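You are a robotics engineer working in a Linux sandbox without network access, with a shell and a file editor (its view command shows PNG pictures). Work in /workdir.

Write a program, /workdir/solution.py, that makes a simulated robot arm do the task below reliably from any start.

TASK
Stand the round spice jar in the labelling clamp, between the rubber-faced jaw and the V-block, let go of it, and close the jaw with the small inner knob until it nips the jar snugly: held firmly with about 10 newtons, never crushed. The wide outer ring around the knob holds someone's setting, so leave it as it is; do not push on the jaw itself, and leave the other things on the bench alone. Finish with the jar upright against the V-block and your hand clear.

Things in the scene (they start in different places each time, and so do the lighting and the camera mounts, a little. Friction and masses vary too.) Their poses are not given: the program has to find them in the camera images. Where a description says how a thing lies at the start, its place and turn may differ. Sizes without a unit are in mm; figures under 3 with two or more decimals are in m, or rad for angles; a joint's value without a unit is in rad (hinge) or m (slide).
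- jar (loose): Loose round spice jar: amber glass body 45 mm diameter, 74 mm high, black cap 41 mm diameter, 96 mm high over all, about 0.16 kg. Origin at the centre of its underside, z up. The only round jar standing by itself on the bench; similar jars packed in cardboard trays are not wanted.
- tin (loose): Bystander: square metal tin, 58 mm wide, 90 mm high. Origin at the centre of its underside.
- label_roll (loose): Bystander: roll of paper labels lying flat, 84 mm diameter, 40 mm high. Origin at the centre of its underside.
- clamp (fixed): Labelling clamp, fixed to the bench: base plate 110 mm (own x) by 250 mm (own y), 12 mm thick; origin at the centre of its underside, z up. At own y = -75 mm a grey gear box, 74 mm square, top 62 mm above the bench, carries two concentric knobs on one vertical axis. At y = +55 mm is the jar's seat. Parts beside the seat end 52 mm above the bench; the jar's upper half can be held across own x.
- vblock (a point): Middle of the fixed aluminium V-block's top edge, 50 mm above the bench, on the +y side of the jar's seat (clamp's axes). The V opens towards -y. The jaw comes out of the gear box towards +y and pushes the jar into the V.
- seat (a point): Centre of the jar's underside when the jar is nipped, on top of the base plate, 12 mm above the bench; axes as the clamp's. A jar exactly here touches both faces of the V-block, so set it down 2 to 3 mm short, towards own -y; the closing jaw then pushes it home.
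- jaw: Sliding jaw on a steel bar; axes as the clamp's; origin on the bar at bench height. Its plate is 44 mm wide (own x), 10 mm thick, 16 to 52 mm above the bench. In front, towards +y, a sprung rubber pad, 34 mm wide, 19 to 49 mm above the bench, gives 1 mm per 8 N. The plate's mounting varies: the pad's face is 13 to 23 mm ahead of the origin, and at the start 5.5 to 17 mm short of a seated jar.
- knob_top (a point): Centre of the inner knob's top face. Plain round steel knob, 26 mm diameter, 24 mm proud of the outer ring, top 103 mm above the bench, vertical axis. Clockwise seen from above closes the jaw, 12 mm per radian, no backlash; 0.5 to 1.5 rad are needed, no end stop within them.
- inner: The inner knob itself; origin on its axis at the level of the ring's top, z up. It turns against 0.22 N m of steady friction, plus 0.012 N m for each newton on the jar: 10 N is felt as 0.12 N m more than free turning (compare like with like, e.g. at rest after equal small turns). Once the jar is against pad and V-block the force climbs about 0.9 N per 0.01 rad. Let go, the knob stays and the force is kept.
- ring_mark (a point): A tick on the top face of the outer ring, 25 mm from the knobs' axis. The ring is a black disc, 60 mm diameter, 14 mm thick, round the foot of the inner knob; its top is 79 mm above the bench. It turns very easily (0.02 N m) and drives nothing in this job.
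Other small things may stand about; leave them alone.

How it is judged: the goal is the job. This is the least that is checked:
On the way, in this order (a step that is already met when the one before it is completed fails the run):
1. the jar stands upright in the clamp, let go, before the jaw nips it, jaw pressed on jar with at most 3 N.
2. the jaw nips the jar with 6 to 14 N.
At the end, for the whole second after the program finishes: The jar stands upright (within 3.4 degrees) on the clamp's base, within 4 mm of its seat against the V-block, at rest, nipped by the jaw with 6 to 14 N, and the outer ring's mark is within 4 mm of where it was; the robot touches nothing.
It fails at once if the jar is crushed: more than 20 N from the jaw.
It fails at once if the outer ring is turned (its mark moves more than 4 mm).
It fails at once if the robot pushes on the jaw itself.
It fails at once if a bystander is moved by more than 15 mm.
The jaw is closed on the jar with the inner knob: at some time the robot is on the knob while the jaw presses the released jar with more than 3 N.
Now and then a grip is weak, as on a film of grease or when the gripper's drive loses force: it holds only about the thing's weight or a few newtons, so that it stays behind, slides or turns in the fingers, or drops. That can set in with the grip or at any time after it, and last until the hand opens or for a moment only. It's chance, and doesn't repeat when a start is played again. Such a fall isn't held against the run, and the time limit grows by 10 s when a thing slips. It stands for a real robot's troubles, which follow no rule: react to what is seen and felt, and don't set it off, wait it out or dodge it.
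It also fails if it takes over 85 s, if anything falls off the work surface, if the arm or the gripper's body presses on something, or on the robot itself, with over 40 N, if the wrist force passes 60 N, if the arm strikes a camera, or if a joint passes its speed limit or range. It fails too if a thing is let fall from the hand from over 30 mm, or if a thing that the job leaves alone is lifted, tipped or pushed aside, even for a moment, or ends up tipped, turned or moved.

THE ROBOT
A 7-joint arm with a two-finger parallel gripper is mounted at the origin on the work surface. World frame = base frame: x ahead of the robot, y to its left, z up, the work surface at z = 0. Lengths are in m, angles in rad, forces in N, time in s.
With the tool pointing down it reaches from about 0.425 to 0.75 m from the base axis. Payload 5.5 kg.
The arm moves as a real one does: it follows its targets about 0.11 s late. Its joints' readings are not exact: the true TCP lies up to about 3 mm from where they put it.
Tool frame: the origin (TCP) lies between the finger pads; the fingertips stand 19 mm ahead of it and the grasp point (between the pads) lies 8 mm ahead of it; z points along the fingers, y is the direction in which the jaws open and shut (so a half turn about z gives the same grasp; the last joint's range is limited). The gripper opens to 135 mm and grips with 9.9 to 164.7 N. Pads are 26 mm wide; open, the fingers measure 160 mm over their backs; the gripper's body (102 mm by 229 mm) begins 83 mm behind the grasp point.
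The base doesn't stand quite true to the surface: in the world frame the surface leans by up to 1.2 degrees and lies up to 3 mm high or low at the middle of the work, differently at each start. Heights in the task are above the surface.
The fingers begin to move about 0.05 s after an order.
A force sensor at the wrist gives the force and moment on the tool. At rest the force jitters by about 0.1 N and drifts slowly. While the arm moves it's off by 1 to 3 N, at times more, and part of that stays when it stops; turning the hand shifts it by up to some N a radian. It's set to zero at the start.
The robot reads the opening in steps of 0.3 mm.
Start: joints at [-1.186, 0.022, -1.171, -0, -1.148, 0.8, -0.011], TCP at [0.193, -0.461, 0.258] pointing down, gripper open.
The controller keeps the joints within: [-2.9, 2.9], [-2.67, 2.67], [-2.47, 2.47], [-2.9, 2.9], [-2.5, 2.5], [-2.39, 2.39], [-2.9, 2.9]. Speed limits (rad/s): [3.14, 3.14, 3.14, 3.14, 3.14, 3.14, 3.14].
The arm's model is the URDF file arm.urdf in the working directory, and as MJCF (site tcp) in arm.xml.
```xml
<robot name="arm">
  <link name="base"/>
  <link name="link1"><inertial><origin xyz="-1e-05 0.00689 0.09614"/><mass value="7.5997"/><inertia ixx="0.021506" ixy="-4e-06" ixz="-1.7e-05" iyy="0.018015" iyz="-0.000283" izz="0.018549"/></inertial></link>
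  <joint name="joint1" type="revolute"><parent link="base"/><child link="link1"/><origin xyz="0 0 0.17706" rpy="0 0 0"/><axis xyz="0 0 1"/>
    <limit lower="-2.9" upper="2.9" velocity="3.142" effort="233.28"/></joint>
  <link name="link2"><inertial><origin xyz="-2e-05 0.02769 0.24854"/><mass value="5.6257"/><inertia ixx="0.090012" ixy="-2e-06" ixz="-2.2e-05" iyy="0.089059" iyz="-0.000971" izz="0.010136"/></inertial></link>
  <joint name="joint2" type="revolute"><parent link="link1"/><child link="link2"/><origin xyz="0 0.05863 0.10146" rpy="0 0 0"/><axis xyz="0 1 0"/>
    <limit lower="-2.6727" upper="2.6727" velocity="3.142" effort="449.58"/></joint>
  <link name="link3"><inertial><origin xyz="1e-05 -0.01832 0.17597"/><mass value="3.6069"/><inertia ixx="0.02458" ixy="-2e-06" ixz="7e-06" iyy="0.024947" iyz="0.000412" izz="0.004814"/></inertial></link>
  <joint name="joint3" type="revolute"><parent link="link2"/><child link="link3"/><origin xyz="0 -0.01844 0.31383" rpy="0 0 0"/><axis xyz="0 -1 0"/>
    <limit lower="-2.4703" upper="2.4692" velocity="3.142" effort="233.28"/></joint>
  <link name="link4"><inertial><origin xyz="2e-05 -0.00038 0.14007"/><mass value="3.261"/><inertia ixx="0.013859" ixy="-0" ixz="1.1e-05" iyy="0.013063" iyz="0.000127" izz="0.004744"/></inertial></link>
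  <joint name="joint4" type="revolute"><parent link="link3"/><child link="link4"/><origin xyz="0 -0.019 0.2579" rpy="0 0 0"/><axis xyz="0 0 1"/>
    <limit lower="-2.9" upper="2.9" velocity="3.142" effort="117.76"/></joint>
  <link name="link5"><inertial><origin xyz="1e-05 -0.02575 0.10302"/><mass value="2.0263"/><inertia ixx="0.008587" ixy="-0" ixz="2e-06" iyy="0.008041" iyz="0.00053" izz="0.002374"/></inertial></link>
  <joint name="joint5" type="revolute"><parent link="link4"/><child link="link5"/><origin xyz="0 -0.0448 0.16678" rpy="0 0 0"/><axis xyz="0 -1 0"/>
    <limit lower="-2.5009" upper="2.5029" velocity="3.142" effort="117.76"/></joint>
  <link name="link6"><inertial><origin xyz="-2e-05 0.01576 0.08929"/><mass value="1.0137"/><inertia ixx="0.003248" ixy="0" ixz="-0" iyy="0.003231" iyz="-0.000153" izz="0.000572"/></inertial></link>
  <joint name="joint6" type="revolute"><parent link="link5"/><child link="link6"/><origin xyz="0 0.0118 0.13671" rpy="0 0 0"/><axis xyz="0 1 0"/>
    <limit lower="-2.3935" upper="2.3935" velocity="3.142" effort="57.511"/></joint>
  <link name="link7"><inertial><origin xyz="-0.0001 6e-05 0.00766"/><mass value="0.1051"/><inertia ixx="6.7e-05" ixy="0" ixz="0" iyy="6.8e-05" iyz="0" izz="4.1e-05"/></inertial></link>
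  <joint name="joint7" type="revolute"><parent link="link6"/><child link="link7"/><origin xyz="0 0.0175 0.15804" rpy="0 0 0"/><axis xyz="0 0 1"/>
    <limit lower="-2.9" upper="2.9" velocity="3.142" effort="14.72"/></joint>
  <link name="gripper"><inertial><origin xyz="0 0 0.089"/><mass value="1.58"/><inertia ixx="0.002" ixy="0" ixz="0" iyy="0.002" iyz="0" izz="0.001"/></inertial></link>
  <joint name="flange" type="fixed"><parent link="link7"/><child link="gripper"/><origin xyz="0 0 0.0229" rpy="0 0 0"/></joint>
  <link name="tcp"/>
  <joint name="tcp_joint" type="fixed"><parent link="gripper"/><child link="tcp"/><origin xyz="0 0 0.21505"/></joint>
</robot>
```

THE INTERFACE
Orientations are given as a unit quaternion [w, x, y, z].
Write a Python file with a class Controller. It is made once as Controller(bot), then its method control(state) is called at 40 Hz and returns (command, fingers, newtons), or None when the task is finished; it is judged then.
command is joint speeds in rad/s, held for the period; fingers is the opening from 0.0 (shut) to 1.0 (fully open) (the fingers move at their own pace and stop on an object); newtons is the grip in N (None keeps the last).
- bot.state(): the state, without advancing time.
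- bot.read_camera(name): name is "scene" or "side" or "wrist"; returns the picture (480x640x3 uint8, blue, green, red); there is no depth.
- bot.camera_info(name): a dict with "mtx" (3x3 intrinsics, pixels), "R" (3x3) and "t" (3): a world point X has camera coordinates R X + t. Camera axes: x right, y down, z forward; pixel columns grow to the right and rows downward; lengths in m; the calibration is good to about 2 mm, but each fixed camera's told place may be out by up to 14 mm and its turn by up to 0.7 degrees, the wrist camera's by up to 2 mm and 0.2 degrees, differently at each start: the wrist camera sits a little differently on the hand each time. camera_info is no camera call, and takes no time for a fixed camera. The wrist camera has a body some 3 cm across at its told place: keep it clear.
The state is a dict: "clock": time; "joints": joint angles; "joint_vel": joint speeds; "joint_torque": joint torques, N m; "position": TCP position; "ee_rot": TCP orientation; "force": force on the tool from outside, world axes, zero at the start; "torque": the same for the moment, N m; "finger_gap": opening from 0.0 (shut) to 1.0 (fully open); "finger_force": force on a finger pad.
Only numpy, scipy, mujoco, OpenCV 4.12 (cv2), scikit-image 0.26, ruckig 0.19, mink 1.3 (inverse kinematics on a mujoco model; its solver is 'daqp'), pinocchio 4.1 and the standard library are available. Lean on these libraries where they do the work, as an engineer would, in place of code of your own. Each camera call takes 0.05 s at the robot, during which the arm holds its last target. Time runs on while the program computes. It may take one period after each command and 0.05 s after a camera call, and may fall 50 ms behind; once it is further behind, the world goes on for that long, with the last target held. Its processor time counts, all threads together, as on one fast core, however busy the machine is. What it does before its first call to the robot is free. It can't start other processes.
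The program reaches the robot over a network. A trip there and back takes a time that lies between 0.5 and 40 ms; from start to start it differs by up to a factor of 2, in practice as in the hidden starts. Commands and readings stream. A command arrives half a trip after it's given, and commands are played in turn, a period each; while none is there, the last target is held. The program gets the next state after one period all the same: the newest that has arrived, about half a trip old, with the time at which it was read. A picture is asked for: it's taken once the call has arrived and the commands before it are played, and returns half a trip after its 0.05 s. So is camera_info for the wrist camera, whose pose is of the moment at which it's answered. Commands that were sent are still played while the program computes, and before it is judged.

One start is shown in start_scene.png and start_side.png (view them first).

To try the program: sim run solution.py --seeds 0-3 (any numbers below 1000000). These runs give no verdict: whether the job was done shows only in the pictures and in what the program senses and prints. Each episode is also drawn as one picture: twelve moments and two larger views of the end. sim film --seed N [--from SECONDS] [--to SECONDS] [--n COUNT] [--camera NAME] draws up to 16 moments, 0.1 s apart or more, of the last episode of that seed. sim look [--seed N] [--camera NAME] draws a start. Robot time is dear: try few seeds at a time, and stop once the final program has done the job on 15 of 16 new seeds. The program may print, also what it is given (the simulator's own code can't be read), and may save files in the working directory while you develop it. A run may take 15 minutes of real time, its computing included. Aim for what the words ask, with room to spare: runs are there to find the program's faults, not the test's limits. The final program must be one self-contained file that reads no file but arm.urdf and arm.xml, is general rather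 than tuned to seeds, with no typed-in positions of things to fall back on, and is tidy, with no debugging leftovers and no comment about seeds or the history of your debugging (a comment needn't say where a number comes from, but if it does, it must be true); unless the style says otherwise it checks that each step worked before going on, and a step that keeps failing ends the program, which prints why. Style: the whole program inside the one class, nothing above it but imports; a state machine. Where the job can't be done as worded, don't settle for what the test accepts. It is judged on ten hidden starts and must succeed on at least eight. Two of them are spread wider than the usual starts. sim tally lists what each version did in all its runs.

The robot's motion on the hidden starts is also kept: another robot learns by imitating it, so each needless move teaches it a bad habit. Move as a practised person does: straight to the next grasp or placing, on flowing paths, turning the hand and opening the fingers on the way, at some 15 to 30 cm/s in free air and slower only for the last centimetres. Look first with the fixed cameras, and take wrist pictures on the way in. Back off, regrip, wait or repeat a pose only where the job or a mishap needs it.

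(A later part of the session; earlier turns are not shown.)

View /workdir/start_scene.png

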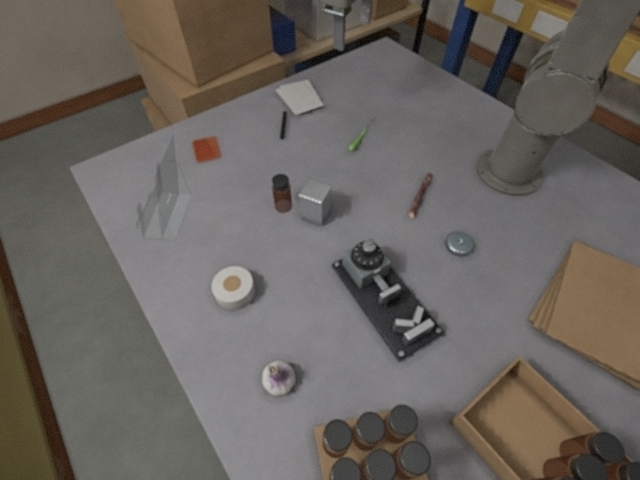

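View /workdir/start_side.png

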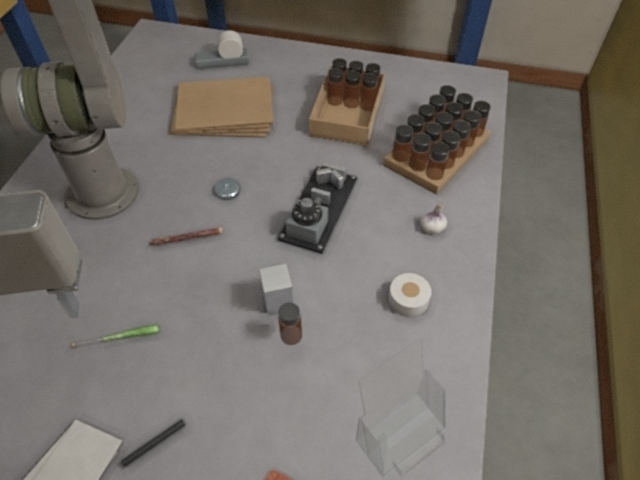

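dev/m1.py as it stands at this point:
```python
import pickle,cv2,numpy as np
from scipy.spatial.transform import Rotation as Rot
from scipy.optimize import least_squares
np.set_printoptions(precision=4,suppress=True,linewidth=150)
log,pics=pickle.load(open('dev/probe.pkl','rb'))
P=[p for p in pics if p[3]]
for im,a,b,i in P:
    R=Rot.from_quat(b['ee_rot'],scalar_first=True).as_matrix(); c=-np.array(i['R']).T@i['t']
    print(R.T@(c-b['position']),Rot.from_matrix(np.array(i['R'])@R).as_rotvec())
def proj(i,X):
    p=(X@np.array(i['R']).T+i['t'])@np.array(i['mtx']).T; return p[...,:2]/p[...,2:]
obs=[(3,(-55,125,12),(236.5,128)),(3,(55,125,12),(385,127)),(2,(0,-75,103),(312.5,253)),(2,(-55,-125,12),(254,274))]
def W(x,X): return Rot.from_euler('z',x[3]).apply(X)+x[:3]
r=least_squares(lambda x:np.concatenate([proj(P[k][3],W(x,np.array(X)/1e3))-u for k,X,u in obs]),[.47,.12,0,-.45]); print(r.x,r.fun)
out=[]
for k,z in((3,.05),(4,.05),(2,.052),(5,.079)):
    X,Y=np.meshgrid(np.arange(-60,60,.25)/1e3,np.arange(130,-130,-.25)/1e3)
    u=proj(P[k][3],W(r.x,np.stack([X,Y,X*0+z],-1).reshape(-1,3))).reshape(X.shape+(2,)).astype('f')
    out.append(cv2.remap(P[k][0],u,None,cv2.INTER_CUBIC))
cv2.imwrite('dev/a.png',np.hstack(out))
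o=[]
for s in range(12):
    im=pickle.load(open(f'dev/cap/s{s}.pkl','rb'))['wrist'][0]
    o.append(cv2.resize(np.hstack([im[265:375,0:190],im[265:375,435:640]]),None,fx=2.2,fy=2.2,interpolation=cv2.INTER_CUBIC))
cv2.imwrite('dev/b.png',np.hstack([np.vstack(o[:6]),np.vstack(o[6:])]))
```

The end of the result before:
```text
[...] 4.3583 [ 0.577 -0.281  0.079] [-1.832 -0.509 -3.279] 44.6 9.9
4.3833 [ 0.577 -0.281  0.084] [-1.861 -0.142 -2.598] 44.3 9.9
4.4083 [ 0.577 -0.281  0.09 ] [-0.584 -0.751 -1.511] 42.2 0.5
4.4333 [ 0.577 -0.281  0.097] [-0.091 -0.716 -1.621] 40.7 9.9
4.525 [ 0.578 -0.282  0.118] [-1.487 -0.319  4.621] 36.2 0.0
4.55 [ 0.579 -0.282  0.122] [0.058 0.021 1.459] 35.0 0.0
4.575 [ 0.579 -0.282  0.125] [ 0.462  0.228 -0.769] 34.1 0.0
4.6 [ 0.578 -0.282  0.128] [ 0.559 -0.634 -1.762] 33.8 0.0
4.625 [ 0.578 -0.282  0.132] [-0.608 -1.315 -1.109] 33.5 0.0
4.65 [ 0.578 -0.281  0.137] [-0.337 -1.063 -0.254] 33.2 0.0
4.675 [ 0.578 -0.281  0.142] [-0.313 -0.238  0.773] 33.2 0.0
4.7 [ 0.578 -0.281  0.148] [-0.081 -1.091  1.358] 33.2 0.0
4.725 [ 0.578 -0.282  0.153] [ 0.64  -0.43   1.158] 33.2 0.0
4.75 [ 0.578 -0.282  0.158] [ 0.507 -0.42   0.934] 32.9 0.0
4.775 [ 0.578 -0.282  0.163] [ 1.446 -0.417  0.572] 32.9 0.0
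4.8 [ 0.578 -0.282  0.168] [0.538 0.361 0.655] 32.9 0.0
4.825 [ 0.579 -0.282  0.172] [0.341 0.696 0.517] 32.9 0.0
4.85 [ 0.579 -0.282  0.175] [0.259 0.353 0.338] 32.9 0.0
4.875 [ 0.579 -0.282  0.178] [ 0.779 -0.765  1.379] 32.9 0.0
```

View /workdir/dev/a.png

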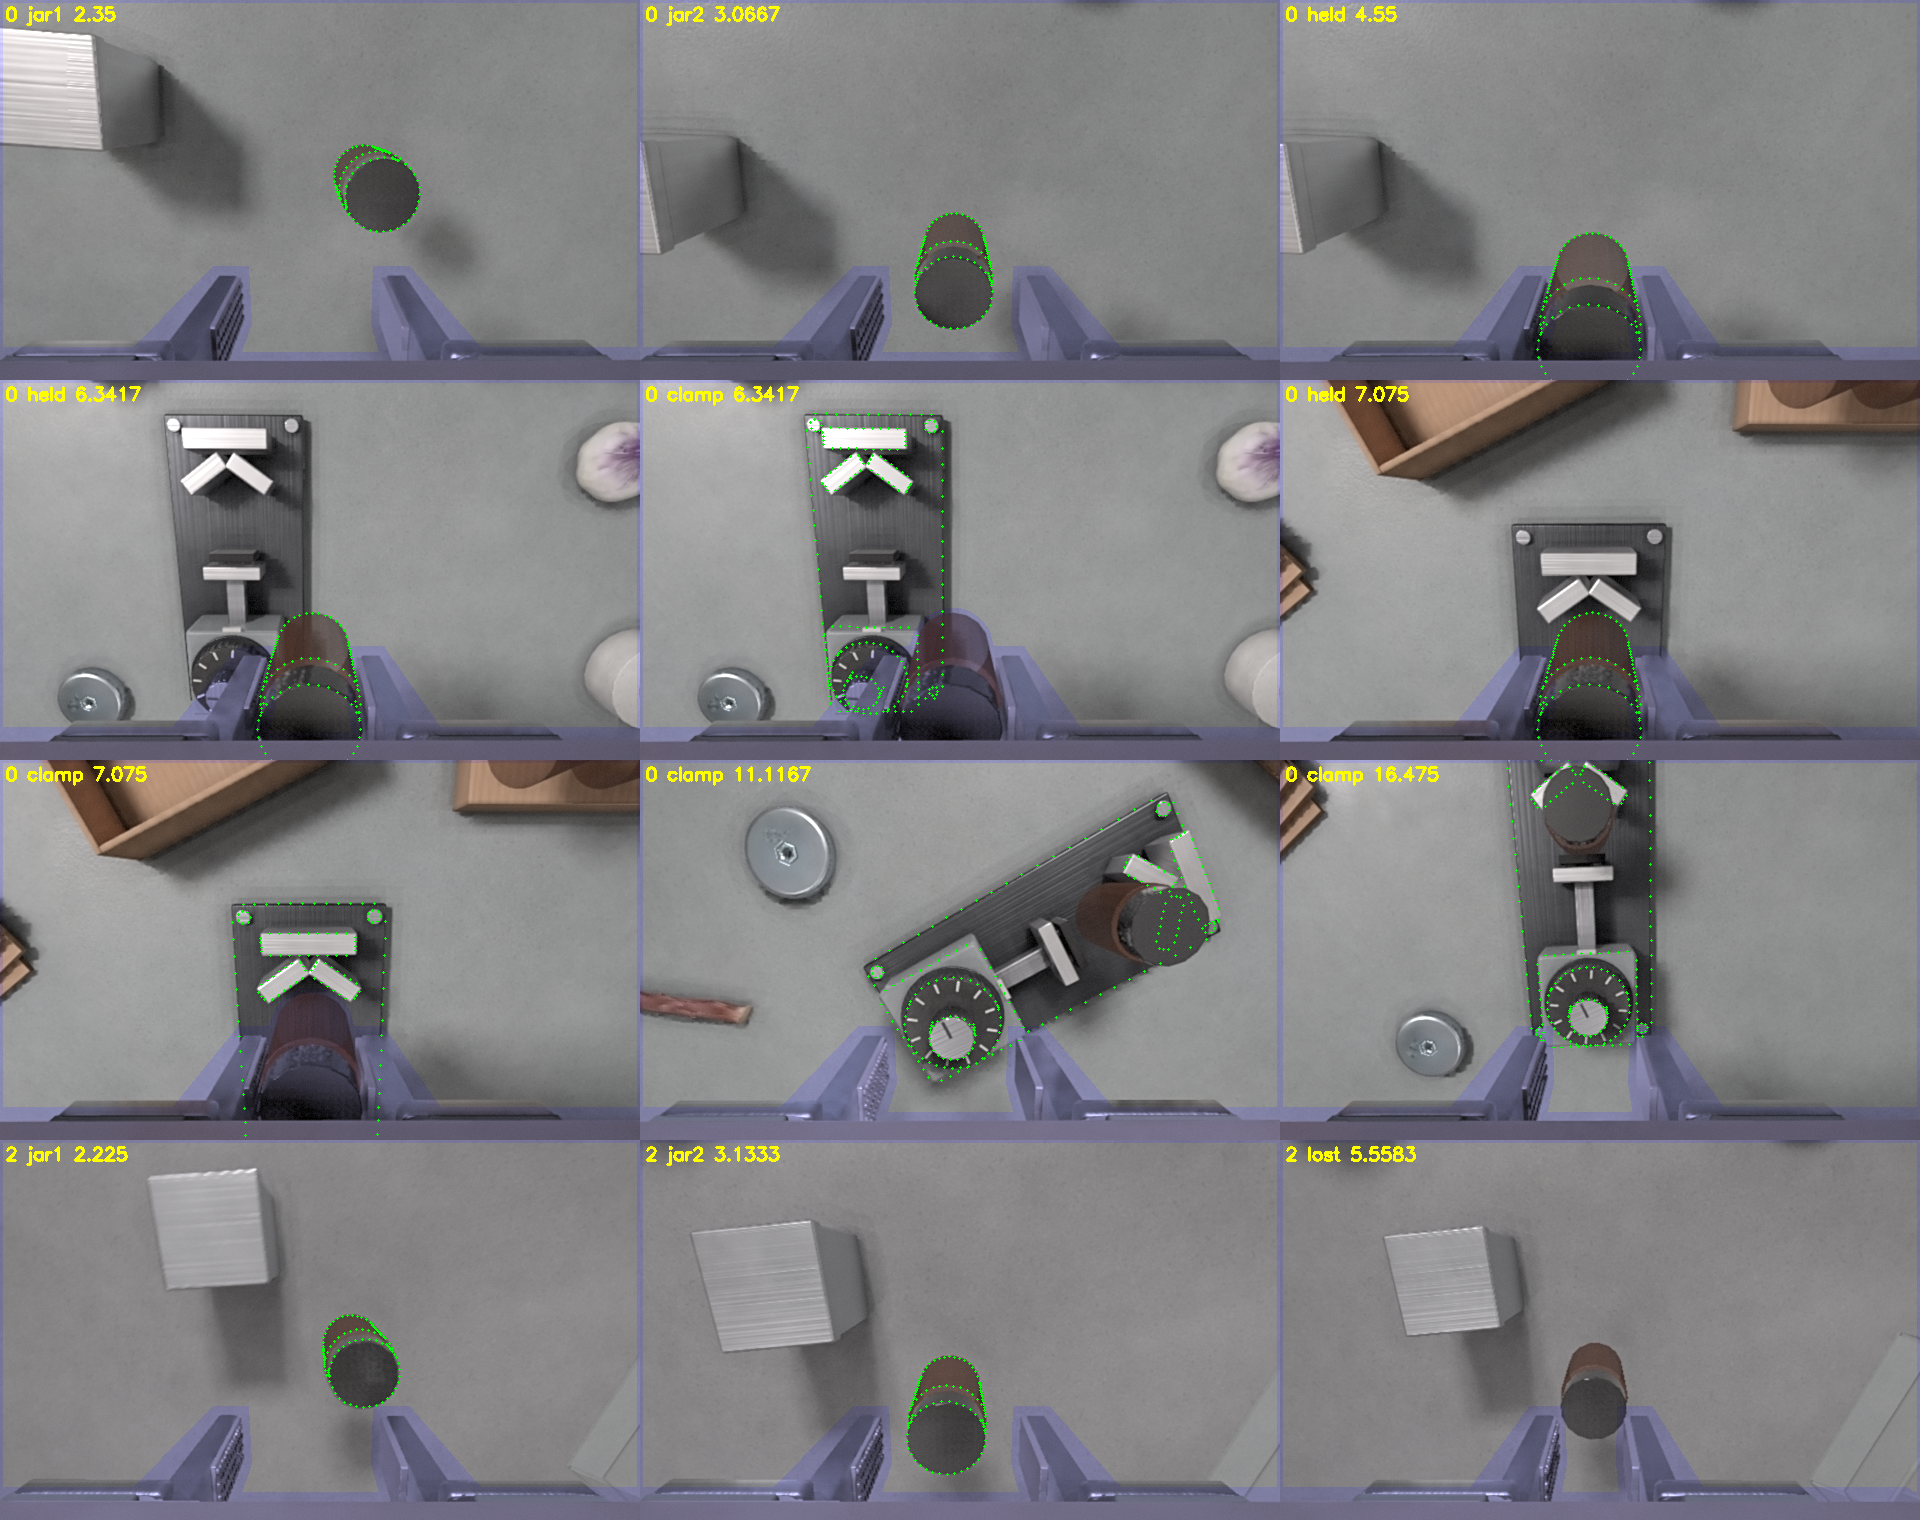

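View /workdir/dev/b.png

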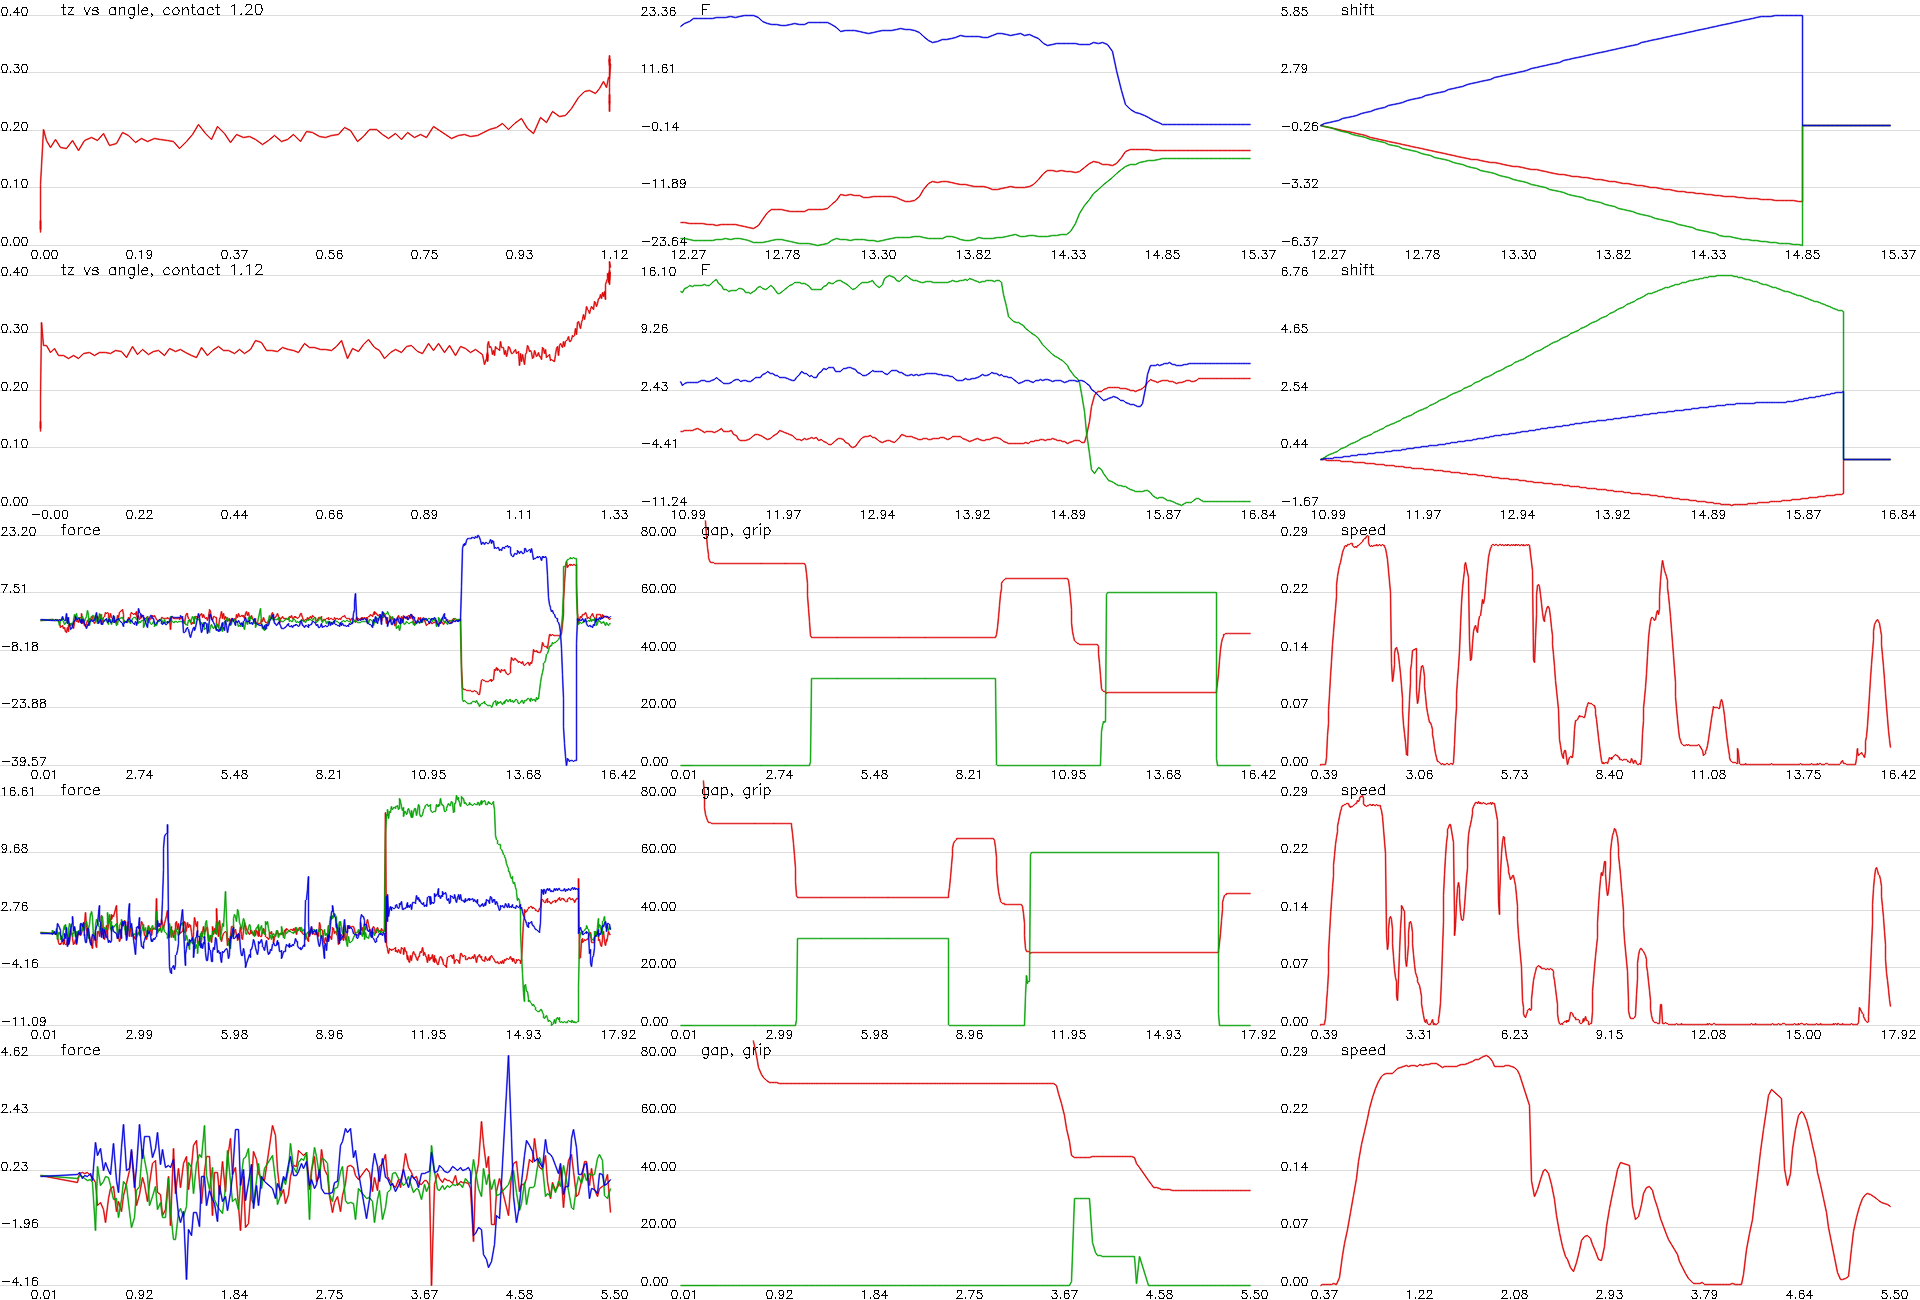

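```bash
cd /workdir; python3 - <<'E'
exec(open('dev/lib.py').read())
np.set_printoptions(precision=2)
for s,t0,t1 in ((0,11.6,15.6),(1,10.4,17)):
  F=[f for f in load(s)[2] if t0<f[0]['clock']<t1]; p0=F[12][1][:3]
  for f in F[:30:2]+F[30::6]:
    st=f[0]; print('%.2f'%st['clock'],(f[1][:3]-p0)*1e3,(st['position']-p0)*1e3,'%.3f'%f[1][3],st['force'],st['torque'],round(st['finger_gap']*135,1),round(st['finger_force'],1))
for f in [f for f in load(0)[2] if 9<f[0]['clock']<11.3][::4]: print(f[0]['clock'],f[1]*1e3)
E
```

```text
11.62 [-0.37 -0.03  3.3 ] [-0.64 -0.23 16.57] 2.220 [-1.26 -0.37  1.12] [ 0.    0.06 -0.01] 41.9 0.0
11.67 [-0.24 -0.02  1.08] [-0.19  0.01 12.6 ] 2.220 [-0.41 -0.56  0.46] [0.   0.03 0.  ] 41.9 0.0
11.72 [-0.1  -0.01  0.17] [-0.02  0.16  8.6 ] 2.220 [-0.2  -0.56 -0.14] [0.01 0.01 0.  ] 41.9 0.0
11.77 [-0. -0.  0.] [0.04 0.27 5.26] 2.220 [-0.64 -0.45 -0.73] [-0.01  0.03 -0.01] 41.9 0.0
11.82 [0. 0. 0.] [0.09 0.35 3.07] 2.220 [-0.61 -0.17 -0.85] [ 0.01  0.03 -0.01] 41.9 0.0
11.87 [0. 0. 0.] [0.16 0.4  1.89] 2.220 [-0.84 -0.07 -0.6 ] [ 0.01  0.01 -0.  ] 41.9 0.0
11.92 [0. 0. 0.] [0.25 0.44 1.37] 2.220 [ 0.33  0.08 -0.12] [-0.01  0.02  0.01] 41.9 0.0
11.97 [0. 0. 0.] [0.33 0.47 1.12] 2.220 [-0.02  0.29 -0.38] [-0.    0.02 -0.  ] 41.9 0.0
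12.02 [0. 0. 0.] [0.42 0.51 0.99] 2.220 [-0.01  0.01 -0.45] [-0.02  0.01 -0.01] 41.9 0.0
12.07 [0. 0. 0.] [0.48 0.51 0.88] 2.220 [ 0.16 -0.11 -0.29] [-0.01  0.02  0.01] 38.6 0.0
12.12 [ 0. -0.  0.] [0.54 0.52 0.8 ] 2.220 [ 0.11  0.14 -0.23] [-0.01  0.02 -0.01] 31.1 0.0
12.17 [ 0. -0.  0.] [-0.2   0.15  0.55] 2.220 [-18.29 -21.67  19.59] [-5.59  4.7   0.13] 25.9 13.8
12.22 [ 0. -0.  0.] [-0.22  0.12  0.56] 2.220 [-19.02 -22.09  20.47] [-5.6   4.88  0.11] 25.6 14.9
12.27 [-0.   -0.    0.01] [-0.23  0.12  0.54] 2.220 [-19.09 -22.34  20.72] [-5.7   4.87  0.11] 25.6 15.0
12.32 [-0.   -0.    0.14] [-0.22  0.11  0.55] 2.218 [-19.34 -22.69  22.31] [-5.86  5.03  0.12] 25.3 60.0
12.37 [-0.01 -0.01  0.28] [-0.25  0.11  0.54] 2.210 [-19.33 -22.73  22.26] [-5.87  5.03  0.13] 25.3 60.0
12.52 [-0.03 -0.03  0.69] [-0.21  0.11  0.56] 2.147 [-19.37 -22.3   22.22] [-5.9   5.02  0.28] 25.3 60.0
12.67 [-0.07 -0.08  1.1 ] [-0.25  0.12  0.54] 2.072 [-20.44 -23.49  22.46] [-5.94  5.14  0.26] 25.3 60.0
12.82 [-0.14 -0.16  1.5 ] [-0.29  0.1   0.57] 1.997 [-16.54 -22.92  20.63] [-5.8   4.25  0.26] 25.3 60.0
12.97 [-0.22 -0.26  1.89] [-0.32  0.1   0.56] 1.922 [-16.21 -23.31  22.  ] [-5.84  4.37  0.27] 25.3 60.0
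13.12 [-0.32 -0.38  2.28] [-0.34  0.1   0.58] 1.847 [-13.71 -21.99  19.74] [-5.68  3.51  0.26] 25.3 60.0
13.27 [-0.44 -0.54  2.64] [-0.38  0.09  0.57] 1.772 [-14.26 -22.25  19.2 ] [-5.71  3.62  0.25] 25.3 60.0
13.42 [-0.57 -0.72  3.  ] [-0.38  0.1   0.57] 1.697 [-13.93 -21.86  19.95] [-5.67  3.74  0.26] 25.3 60.0
13.57 [-0.73 -0.94  3.37] [-0.41  0.11  0.59] 1.622 [-12.39 -22.11  18.51] [-5.6   3.23  0.26] 25.3 60.0
13.72 [-0.91 -1.19  3.7 ] [-0.45  0.09  0.57] 1.547 [-11.08 -21.72  17.78] [-5.53  2.95  0.27] 25.3 60.0
13.87 [-1.1  -1.48  4.04] [-0.45  0.08  0.6 ] 1.472 [-11.87 -21.97  18.75] [-5.48  3.05  0.26] 25.3 60.0
14.02 [-1.32 -1.82  4.38] [-0.45  0.1   0.59] 1.397 [-11.85 -21.99  18.68] [-5.45  3.14  0.26] 25.3 60.0
14.17 [-1.56 -2.2   4.73] [-0.47  0.09  0.57] 1.322 [-11.86 -21.49  19.39] [-5.4   3.24  0.26] 25.3 60.0
14.32 [-1.83 -2.63  5.06] [-0.53  0.1   0.58] 1.247 [ -8.74 -21.43  17.25] [-5.28  2.38  0.26] 25.3 60.0
14.47 [-2.12 -3.13  5.37] [-0.57 -0.04  0.58] 1.172 [ -6.23 -14.37  17.31] [-3.43  1.91  0.23] 25.3 60.0
14.62 [-2.31 -3.45  5.69] [-0.56 -0.11  0.64] 1.102 [-7.64 -9.03 12.23] [-1.98  2.13  0.27] 25.3 60.0
14.77 [-2.39 -3.58  5.82] [-0.6  -0.13  0.71] 1.087 [-4.   -6.25  2.71] [-1.46  1.33  0.31] 25.3 60.0
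14.92 [-2.57 -3.83  5.85] [-0.62 -0.15  0.72] 1.095 [-4.11 -5.61 -0.42] [-1.17  1.38  0.32] 25.3 60.0
15.07 [-3.93 -6.24  5.85] [-0.69 -0.38  0.9 ] 1.092 [  1.85   7.79 -21.5 ] [ 2.07 -0.25  0.31] 25.3 60.0
15.22 [-4.06 -6.37  5.85] [-0.84 -0.55  1.04] 1.092 [ 14.84  16.44 -38.16] [ 4.21 -3.45  0.24] 25.3 60.0
15.37 [-4.06 -6.37  5.85] [-0.89 -0.58  1.03] 1.092 [ 15.05  17.05 -38.48] [ 4.32 -3.53  0.24] 25.3 60.0
15.52 [-4.06 -6.37  5.85] [-1.38 -1.32  1.68] 1.092 [-0.84 -1.17 -0.02] [-0.08  0.07  0.01] 32.0 0.0
10.42 [-0.16 -0.06  0.4 ] [-0.38 -0.08  8.67] 1.966 [-0.08  0.21 -0.6 ] [ 0.02 -0.   -0.01] 41.9 0.0
10.47 [-0.02 -0.01  0.02] [-0.29 -0.06  5.13] 1.966 [ 0.5   0.16 -0.54] [ 0.02 -0.   -0.01] 41.9 0.0
10.52 [0. 0. 0.] [-0.2  -0.08  2.68] 1.966 [ 0.55 -0.31 -0.88] [ 0.02  0.   -0.  ] 41.9 0.0
10.57 [0. 0. 0.] [-0.06 -0.07  1.41] 1.966 [ 0.08  0.43 -1.02] [ 0.01 -0.    0.01] 41.9 0.0
10.62 [0. 0. 0.] [ 0.11 -0.1   0.96] 1.966 [ 0.65  0.41 -0.5 ] [ 0.01  0.   -0.  ] 41.9 0.0
10.67 [0. 0. 0.] [ 0.28 -0.1   0.89] 1.966 [ 0.15  0.33 -0.03] [ 0.01  0.01 -0.  ] 41.9 0.0
10.72 [0. 0. 0.] [ 0.43 -0.1   0.88] 1.966 [ 0.06  0.13 -0.09] [ 0.02  0.01 -0.01] 41.9 0.0
10.77 [0. 0. 0.] [ 0.54 -0.11  0.89] 1.966 [ 0.31  0.09 -0.26] [ 0.02 -0.01 -0.  ] 41.3 0.0
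10.82 [0. 0. 0.] [ 0.62 -0.12  0.88] 1.966 [ 0.29  0.34 -0.06] [ 0.02 -0.01 -0.01] 35.3 0.0
10.87 [0. 0. 0.] [1.29 0.02 0.97] 1.966 [14.49 11.99 -1.14] [ 2.94 -4.1   0.06] 26.5 10.4
10.92 [0. 0. 0.] [1.91 0.05 0.98] 1.966 [-1.89 14.16  1.42] [3.44 0.94 0.07] 25.6 14.5
10.97 [0. 0. 0.] [1.88 0.08 0.96] 1.966 [-2.53 13.77  1.93] [3.18 0.86 0.06] 25.6 15.0
11.02 [-0.    0.    0.02] [1.88 0.09 0.96] 1.966 [-2.01 14.48  3.18] [3.44 0.77 0.1 ] 25.0 59.3
11.07 [-0.    0.    0.04] [1.88 0.06 0.95] 1.961 [-2.01 15.04  3.11] [3.61 0.79 0.1 ] 25.3 60.0
11.12 [-0.    0.01  0.06] [1.9  0.07 0.97] 1.950 [-1.95 15.12  2.96] [3.67 0.78 0.1 ] 25.3 60.0
11.17 [-0.    0.01  0.08] [1.9  0.06 0.97] 1.930 [-1.78 14.92  3.03] [3.65 0.78 0.14] 25.3 60.0
11.32 [-0.01  0.04  0.14] [1.88 0.05 0.95] 1.856 [-2.26 16.16  3.54] [3.6  0.82 0.22] 25.3 60.0
11.47 [-0.01  0.08  0.2 ] [1.89 0.05 0.97] 1.781 [-1.78 14.62  2.96] [3.59 0.87 0.23] 25.3 60.0
11.62 [-0.02  0.14  0.27] [1.89 0.07 0.97] 1.706 [-3.56 14.63  3.04] [3.58 0.94 0.23] 25.3 60.0
11.77 [-0.04  0.22  0.33] [1.88 0.06 0.96] 1.631 [-2.59 14.98  3.68] [3.6  0.98 0.23] 25.3 60.0
11.92 [-0.06  0.31  0.41] [1.86 0.06 0.94] 1.556 [-2.82 15.19  3.8 ] [3.63 1.02 0.23] 25.3 60.1
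12.07 [-0.08  0.43  0.48] [1.89 0.07 0.96] 1.481 [-2.67 14.9   3.49] [3.66 1.06 0.23] 25.3 60.1
12.22 [-0.1   0.57  0.55] [1.87 0.07 0.96] 1.406 [-2.65 15.25  4.36] [3.7  1.1  0.23] 25.3 60.1
12.37 [-0.14  0.73  0.63] [1.87 0.07 0.97] 1.331 [-3.45 14.67  3.52] [3.73 1.12 0.23] 25.3 60.1
12.52 [-0.17  0.92  0.71] [1.86 0.06 0.96] 1.256 [-3.84 15.46  5.33] [3.79 1.13 0.23] 25.3 60.1
12.67 [-0.22  1.14  0.79] [1.87 0.08 0.96] 1.181 [-3.14 15.29  4.97] [3.82 1.13 0.21] 25.3 60.1
12.82 [-0.28  1.4   0.88] [1.87 0.07 0.97] 1.106 [-2.92 15.35  3.93] [3.86 1.13 0.23] 25.3 60.1
12.97 [-0.34  1.69  0.96] [1.87 0.07 0.96] 1.031 [-3.14 15.65  4.42] [3.89 1.12 0.23] 25.3 60.1
13.12 [-0.4   1.97  1.05] [1.88 0.08 0.97] 0.957 [-3.33 16.12  4.21] [3.94 1.1  0.22] 25.3 60.1
13.27 [-0.42  2.07  1.13] [1.88 0.07 0.96] 0.919 [-2.5  16.37  3.85] [3.97 1.06 0.23] 25.3 60.1
13.42 [-0.44  2.17  1.2 ] [1.88 0.08 0.96] 0.929 [-3.15 15.43  3.89] [3.98 1.04 0.21] 25.3 60.1
13.57 [-0.47  2.29  1.28] [1.88 0.08 0.96] 0.919 [-3.05 15.43  4.  ] [3.98 1.06 0.21] 25.3 60.1
13.72 [-0.5   2.43  1.36] [1.89 0.08 0.97] 0.904 [-3.51 15.46  3.6 ] [3.98 1.03 0.23] 25.3 60.1
13.87 [-0.53  2.58  1.43] [1.87 0.07 0.95] 0.889 [-2.8  15.93  3.4 ] [3.99 1.03 0.23] 25.3 60.1
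14.02 [-0.57  2.75  1.49] [1.87 0.08 0.94] 0.874 [-3.08 15.45  3.25] [3.98 1.03 0.23] 25.3 60.1
14.17 [-0.61  2.93  1.57] [1.87 0.06 0.96] 0.859 [-2.88 15.63  4.34] [3.98 1.   0.23] 25.3 60.1
14.32 [-0.65  3.14  1.65] [1.89 0.15 0.96] 0.844 [-3.52 11.69  3.37] [2.97 1.01 0.23] 25.3 60.1
14.47 [-0.7   3.36  1.71] [1.9  0.18 0.97] 0.829 [-3.59 10.7   2.97] [2.61 1.   0.23] 25.3 60.1
14.62 [-0.76  3.6   1.78] [1.88 0.18 0.95] 0.814 [-3.22  9.14  3.04] [2.26 1.   0.24] 25.3 60.1
14.77 [-0.82  3.85  1.84] [1.9  0.21 0.95] 0.799 [-3.04  7.42  3.08] [1.89 0.99 0.24] 25.3 60.1
14.92 [-0.89  4.11  1.9 ] [1.89 0.23 0.95] 0.784 [-3.44  6.13  3.11] [1.49 0.98 0.26] 25.3 60.1
15.07 [-0.96  4.39  1.97] [1.9  0.27 0.95] 0.769 [-3.28  3.93  3.22] [1.07 0.97 0.25] 25.3 60.0
15.22 [-1.04  4.66  2.03] [1.86 0.47 0.96] 0.754 [ 2.04 -8.3   1.83] [-2.08 -0.48  0.29] 25.3 60.0
15.37 [-1.12  4.93  2.06] [1.84 0.46 0.97] 0.739 [ 3.11 -8.28  1.27] [-1.92 -0.62  0.29] 25.3 60.0
15.52 [-1.2   5.17  2.08] [1.85 0.47 0.98] 0.724 [ 3.02 -8.61  0.84] [-2.14 -0.65  0.3 ] 25.3 60.0
15.67 [-1.26  5.38  2.1 ] [1.83 0.49 0.97] 0.709 [ 2.6  -9.43  0.16] [-2.31 -0.66  0.32] 25.3 60.0
15.82 [-1.31  5.55  2.14] [1.85 0.5  0.93] 0.694 [ 3.92 -9.78  4.68] [-2.44 -0.94  0.34] 25.3 60.0
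15.97 [-1.35  5.67  2.23] [1.83 0.52 0.93] 0.679 [  3.69 -10.34   5.41] [-2.57 -0.96  0.36] 25.3 60.0
16.12 [-1.36  5.71  2.33] [1.83 0.52 0.94] 0.664 [  3.76 -11.01   4.99] [-2.62 -0.98  0.37] 25.3 60.0
16.27 [-1.33  5.61  2.43] [1.84 0.52 0.94] 0.649 [  3.87 -10.21   5.15] [-2.63 -0.99  0.38] 25.3 60.0
16.42 [-1.27  5.41  2.48] [1.85 0.52 0.95] 0.645 [  4.09 -10.73   5.08] [-2.65 -0.98  0.39] 25.3 60.0
16.57 [-1.26  5.41  2.48] [1.82 0.54 0.93] 0.642 [  3.82 -10.76   5.13] [-2.66 -1.    0.4 ] 25.3 60.0
16.72 [-1.26  5.41  2.48] [1.84 0.5  0.95] 0.642 [  4.01 -10.5    5.36] [-2.67 -1.    0.4 ] 25.3 60.0
16.87 [-1.26  5.41  2.48] [1.84 0.52 0.93] 0.642 [  4.1  -10.81   5.29] [-2.64 -0.98  0.41] 25.3 60.0
9.025 [ 504.53  178.47   78.22 1132.85    8.94   -0.33]
9.125 [ 504.77  178.51   78.29 1132.85    8.94   -0.33]
9.225 [ 505.01  178.54   79.73 1132.85    8.95   -0.32]
9.325 [ 505.03  178.54   83.03 1132.85    8.95   -0.32]
9.425 [ 505.05  178.54   92.3  1132.85    8.95   -0.32]
9.525 [ 504.97  178.44  107.33 1132.85    8.95   -0.32]
9.625 [ 502.31  175.74  123.65 1132.85    8.95   -0.32]
9.725 [ 495.47  166.65  136.28 1132.85    8.95   -0.32]
9.825 [ 487.86  150.55  142.18 1132.85    8.95   -0.32]
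9.925 [ 480.37  128.5   143.12 1133.48    8.95   -0.32]
10.025 [ 475.28  104.84  143.12 1149.7     8.95   -0.32]
10.125 [ 472.68   84.56  143.12 1203.04    8.95   -0.32]
10.225 [ 470.2    70.97  143.12 1296.37    8.95   -0.32]
10.325 [ 467.72   64.36  143.12 1429.08    8.95   -0.32]
10.425 [ 465.24   63.13  143.12 1586.18    8.95   -0.32]
10.525 [ 462.76   63.12  143.12 1746.18    8.95   -0.32]
10.625 [ 460.28   63.12  143.12 1904.42    8.95   -0.32]
10.725 [ 457.8    63.12  143.12 2041.61    8.95   -0.32]
10.825 [ 455.32   63.12  143.12 2140.03    8.95   -0.32]
10.925 [ 452.84   63.12  143.12 2198.45    8.95   -0.32]
11.025 [ 450.75   63.12  143.12 2218.62    8.95   -0.32]
11.1917 [ 450.73   63.14  142.28 2219.86    8.95   -0.32]
11.2917 [ 451.     63.16  137.11 2219.86    8.95   -0.32]
```

```bash
cd /workdir; python3 - <<'E'
exec(open('dev/lib.py').read())
R=[]
def edge(p,lo):
    g=np.linalg.norm(p[2:]-p[:-2],axis=1); k=g[1:-1].argmax()+1; return lo+1+k+.5*(g[k-1]-g[k+1])/(g[k-1]-2*g[k]+g[k+1]),g[k],np.median(g)
for s in range(24):
    im=Bot(s).read_camera('wrist').astype('f')
    a=edge(im[340:380,200:440].mean(1),340); l=edge(im[264:284,160:168].mean(1),264); r=edge(im[264:284,457:464].mean(1),264)
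    R.append((a[0],l[0],r[0],a[1],a[2]))
R=np.array(R); print(R.round(1).T,R.mean(0),np.polyfit(R[:,0],R[:,1:3].mean(1),1))
v=c.make_view(Bot().read_camera('wrist'),c.wrist_mtx,c.mount); print(c.project(v,np.array([[.013,.07,-.019],[.0135,.07,-.019]])))
for z in(.08,.09,.1,.11): print(c.back_project(v,(320,R[:,0].mean()),z))
# residuals by edge
log,pics=pickle.load(open('dev/probe.pkl','rb')); V=[]
for k in (4,6,7,8):
    v=c.make_view(pics[k][0],c.wrist_mtx,c.hand_pose(pics[k][2])@c.mount); v.free[340:]=0; V.append((v,c.pose((.483,.1327,.004),-.44,(.012,0))))
for s in(0,1):
    for n in [n for n in load(s)[0] if n[0]=='clamp'][1:]:
        v=view(n); T=n[7][0][1]; c.mask_jar(v,T@c.pose(c.SEAT)); V.append((v,T))
res={}
for v,T in V:
    T,q=c.fit([v],c.clamp_shape,T,[.004,.004,.005,.01,.01,.03],(4,3,2,2)); print(T[:3,3]*1e3,c.lean(T),round(q,2))
    m=c.match_edges(v,c.clamp_shape,T,3)
    for p,u in zip(m.points,m.pixels):
        w=c.apply(np.linalg.inv(T),c.back_project(v,u,c.apply(T,p)[2]))*1e3; p=p*1e3; z=round(p[2],1)
        if z in(79,103): k,val=('r',z),np.hypot(w[0],w[1]+75)
        elif z==14.5: k,val=('screw',z),np.hypot(abs(w[0])-46,abs(w[1])-116)
        elif z in(12,62,50):
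            if round(abs(p[0]),1) in(55,37,30): k,val=('x',z,round(abs(p[0]))),abs(w[0])
            elif round(p[1],1) in(125,-125,-38,-112,94.5,108.5): k,val=('y',z,round(p[1],1)),w[1]
            else:
                f=lambda p:abs(p[0])*.5736+(p[1]-55)*.8192
                if round(f(p)*2)/2 not in(22.5,34.5): continue
                k,val=('v',z,round(f(p)*2)/2),f(w)
        else: continue
        res.setdefault(k,[]).append(val)
for k in sorted(res): print(*k,np.percentile(res[k],[20,50,80]).round(2),len(res[k]))
E
```

```text
[[360.5 359.8 361.3 356.3 349.6 347.5 359.6 356.  359.1 357.9 358.4 359.4 356.6 358.9 360.6 357.5 362.7 354.6 363.4 357.6 357.4 355.  357.7 361.6]
 [275.2 274.3 274.7 273.2 271.2 279.4 273.9 273.3 273.4 812.8 274.2 274.8 272.2 272.6 274.3 273.3 275.2 270.7 275.3 272.4 273.2 271.6 273.3 274.3]
 [274.8 274.4 275.4 273.  270.4 269.6 273.4 273.2 274.2 272.6 274.  274.9 272.3 273.2 274.3 273.4 275.5 271.6 276.3 273.4 273.2 271.6 273.2 275.1]
 [ 61.9  70.2  79.6  97.   64.5  51.   55.  142.2 158.9  49.4 106.1 126.2 185.4  79.4 136.1 143.  157.   66.8  60.  185.  147.9 103.3  99.9 154. ]
 [  2.    0.8   1.8   1.6   0.4   0.5   0.6   1.8   1.5   0.9   1.1   1.7   3.8   1.1   2.1   2.3   1.6   0.8   0.8   2.2   1.1   0.5   1.3   2.2]] [357.88  296.191 273.454 107.492   1.449] [  0.266 189.701]
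[[173.225 273.321]
 [173.131 272.394]]
[ 0.026 -0.004  0.08 ]
[ 0.032 -0.004  0.09 ]
[ 0.038 -0.004  0.1  ]
[ 0.044 -0.004  0.11 ]
[483.56  132.972   4.829] [ 0.02  -0.003] 0.78
[482.23  132.594   2.498] [0.012 0.001] 0.79
[483.22  132.495   4.46 ] [0.015 0.006] 0.68
[483.598 133.219   4.052] [ 0.015 -0.004] 0.77
[482.375 132.426   3.493] [0.012 0.   ] 0.82
[483.659 132.738   4.181] [0.018 0.007] 0.61
[483.402 133.246   4.612] [ 0.026 -0.004] 0.87
[658.643  35.651  -5.287] [0.001 0.015] 0.83
[659.99   37.297  -1.873] [0.011 0.017] 0.85
[660.46   39.398  -1.465] [0.01  0.012] 0.78
r 79.0 [29.29 29.95 30.57] 251
r 103.0 [12.49 12.78 13.01] 147
screw 14.5 [4.53 5.13 5.63] 112
v 50.0 22.5 [22.16 22.41 22.57] 42
v 50.0 34.5 [34.14 34.51 34.81] 77
x 12.0 55 [53.96 54.81 55.03] 269
x 50.0 30 [29.99 30.17 30.8 ] 39
x 62.0 37 [36.4  37.02 37.24] 122
y 12.0 -125.0 [-125.1  -124.91 -124.74] 28
y 12.0 125.0 [124.2  124.95 125.1 ] 56
y 50.0 94.5 [94.51 94.7  95.31] 42
y 50.0 108.5 [108.41 108.47 108.69] 52
y 62.0 -112.0 [-112.18 -111.6  -111.12] 63
y 62.0 -38.0 [-38.48 -38.09 -37.84] 68
```

```bash
cd /workdir; python3 - <<'E'
exec(open('dev/lib.py').read())
N=load(1)[0]; n=[n for n in N if n[0]=='clamp'][1]; v=view(n); T=n[7][0][1]
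for i in range(4):
    T,q=c.fit([v],c.clamp_shape,T,[.004,.004,.005,.01,.01,.03],(4,3,2,2)); print(c.apply(T,c.SEAT)*1e3,c.lean(T),q)
h=[n for n in N if n[0]=='held'][2]; hv=view(h); J=h[7][0][1]
for i in range(4):
    J,q=c.fit([hv],c.jar_shape,J,[.004,.004,.005,.002,.01,0],(4,3,2,2)); H=np.linalg.inv(hv.hand)@J; print(H[:3,3]*1e3,c.lean(H),q)
m=[n for n in load(0)[0] if n[0]=='clamp'][0]
cv2.imwrite('dev/a.png',np.hstack([draw(v,n[7]+h[7],k=4)[440:1460,880:1680],draw(view(m),m[7],k=4)[100:1120,560:1360]]))
E
```

View /workdir/dev/a.png

```text
[637.84   86.519   7.73 ] [0.    0.017] 0.8846153846153846
[637.672  86.46    6.801] [0.001 0.024] 0.875
[637.635  86.475   6.646] [0.002 0.027] 0.875
[637.62   86.481   6.559] [0.002 0.028] 0.875
[  1.857   2.297 -60.644] [ 0.002 -0.004] 0.9230769230769231
[  1.999   2.304 -59.884] [ 0.002 -0.002] 0.9230769230769231
[  2.068   2.314 -59.496] [ 0.003 -0.002] 0.9487179487179487
[  2.108   2.32  -59.244] [ 0.003 -0.001] 0.9487179487179487
```

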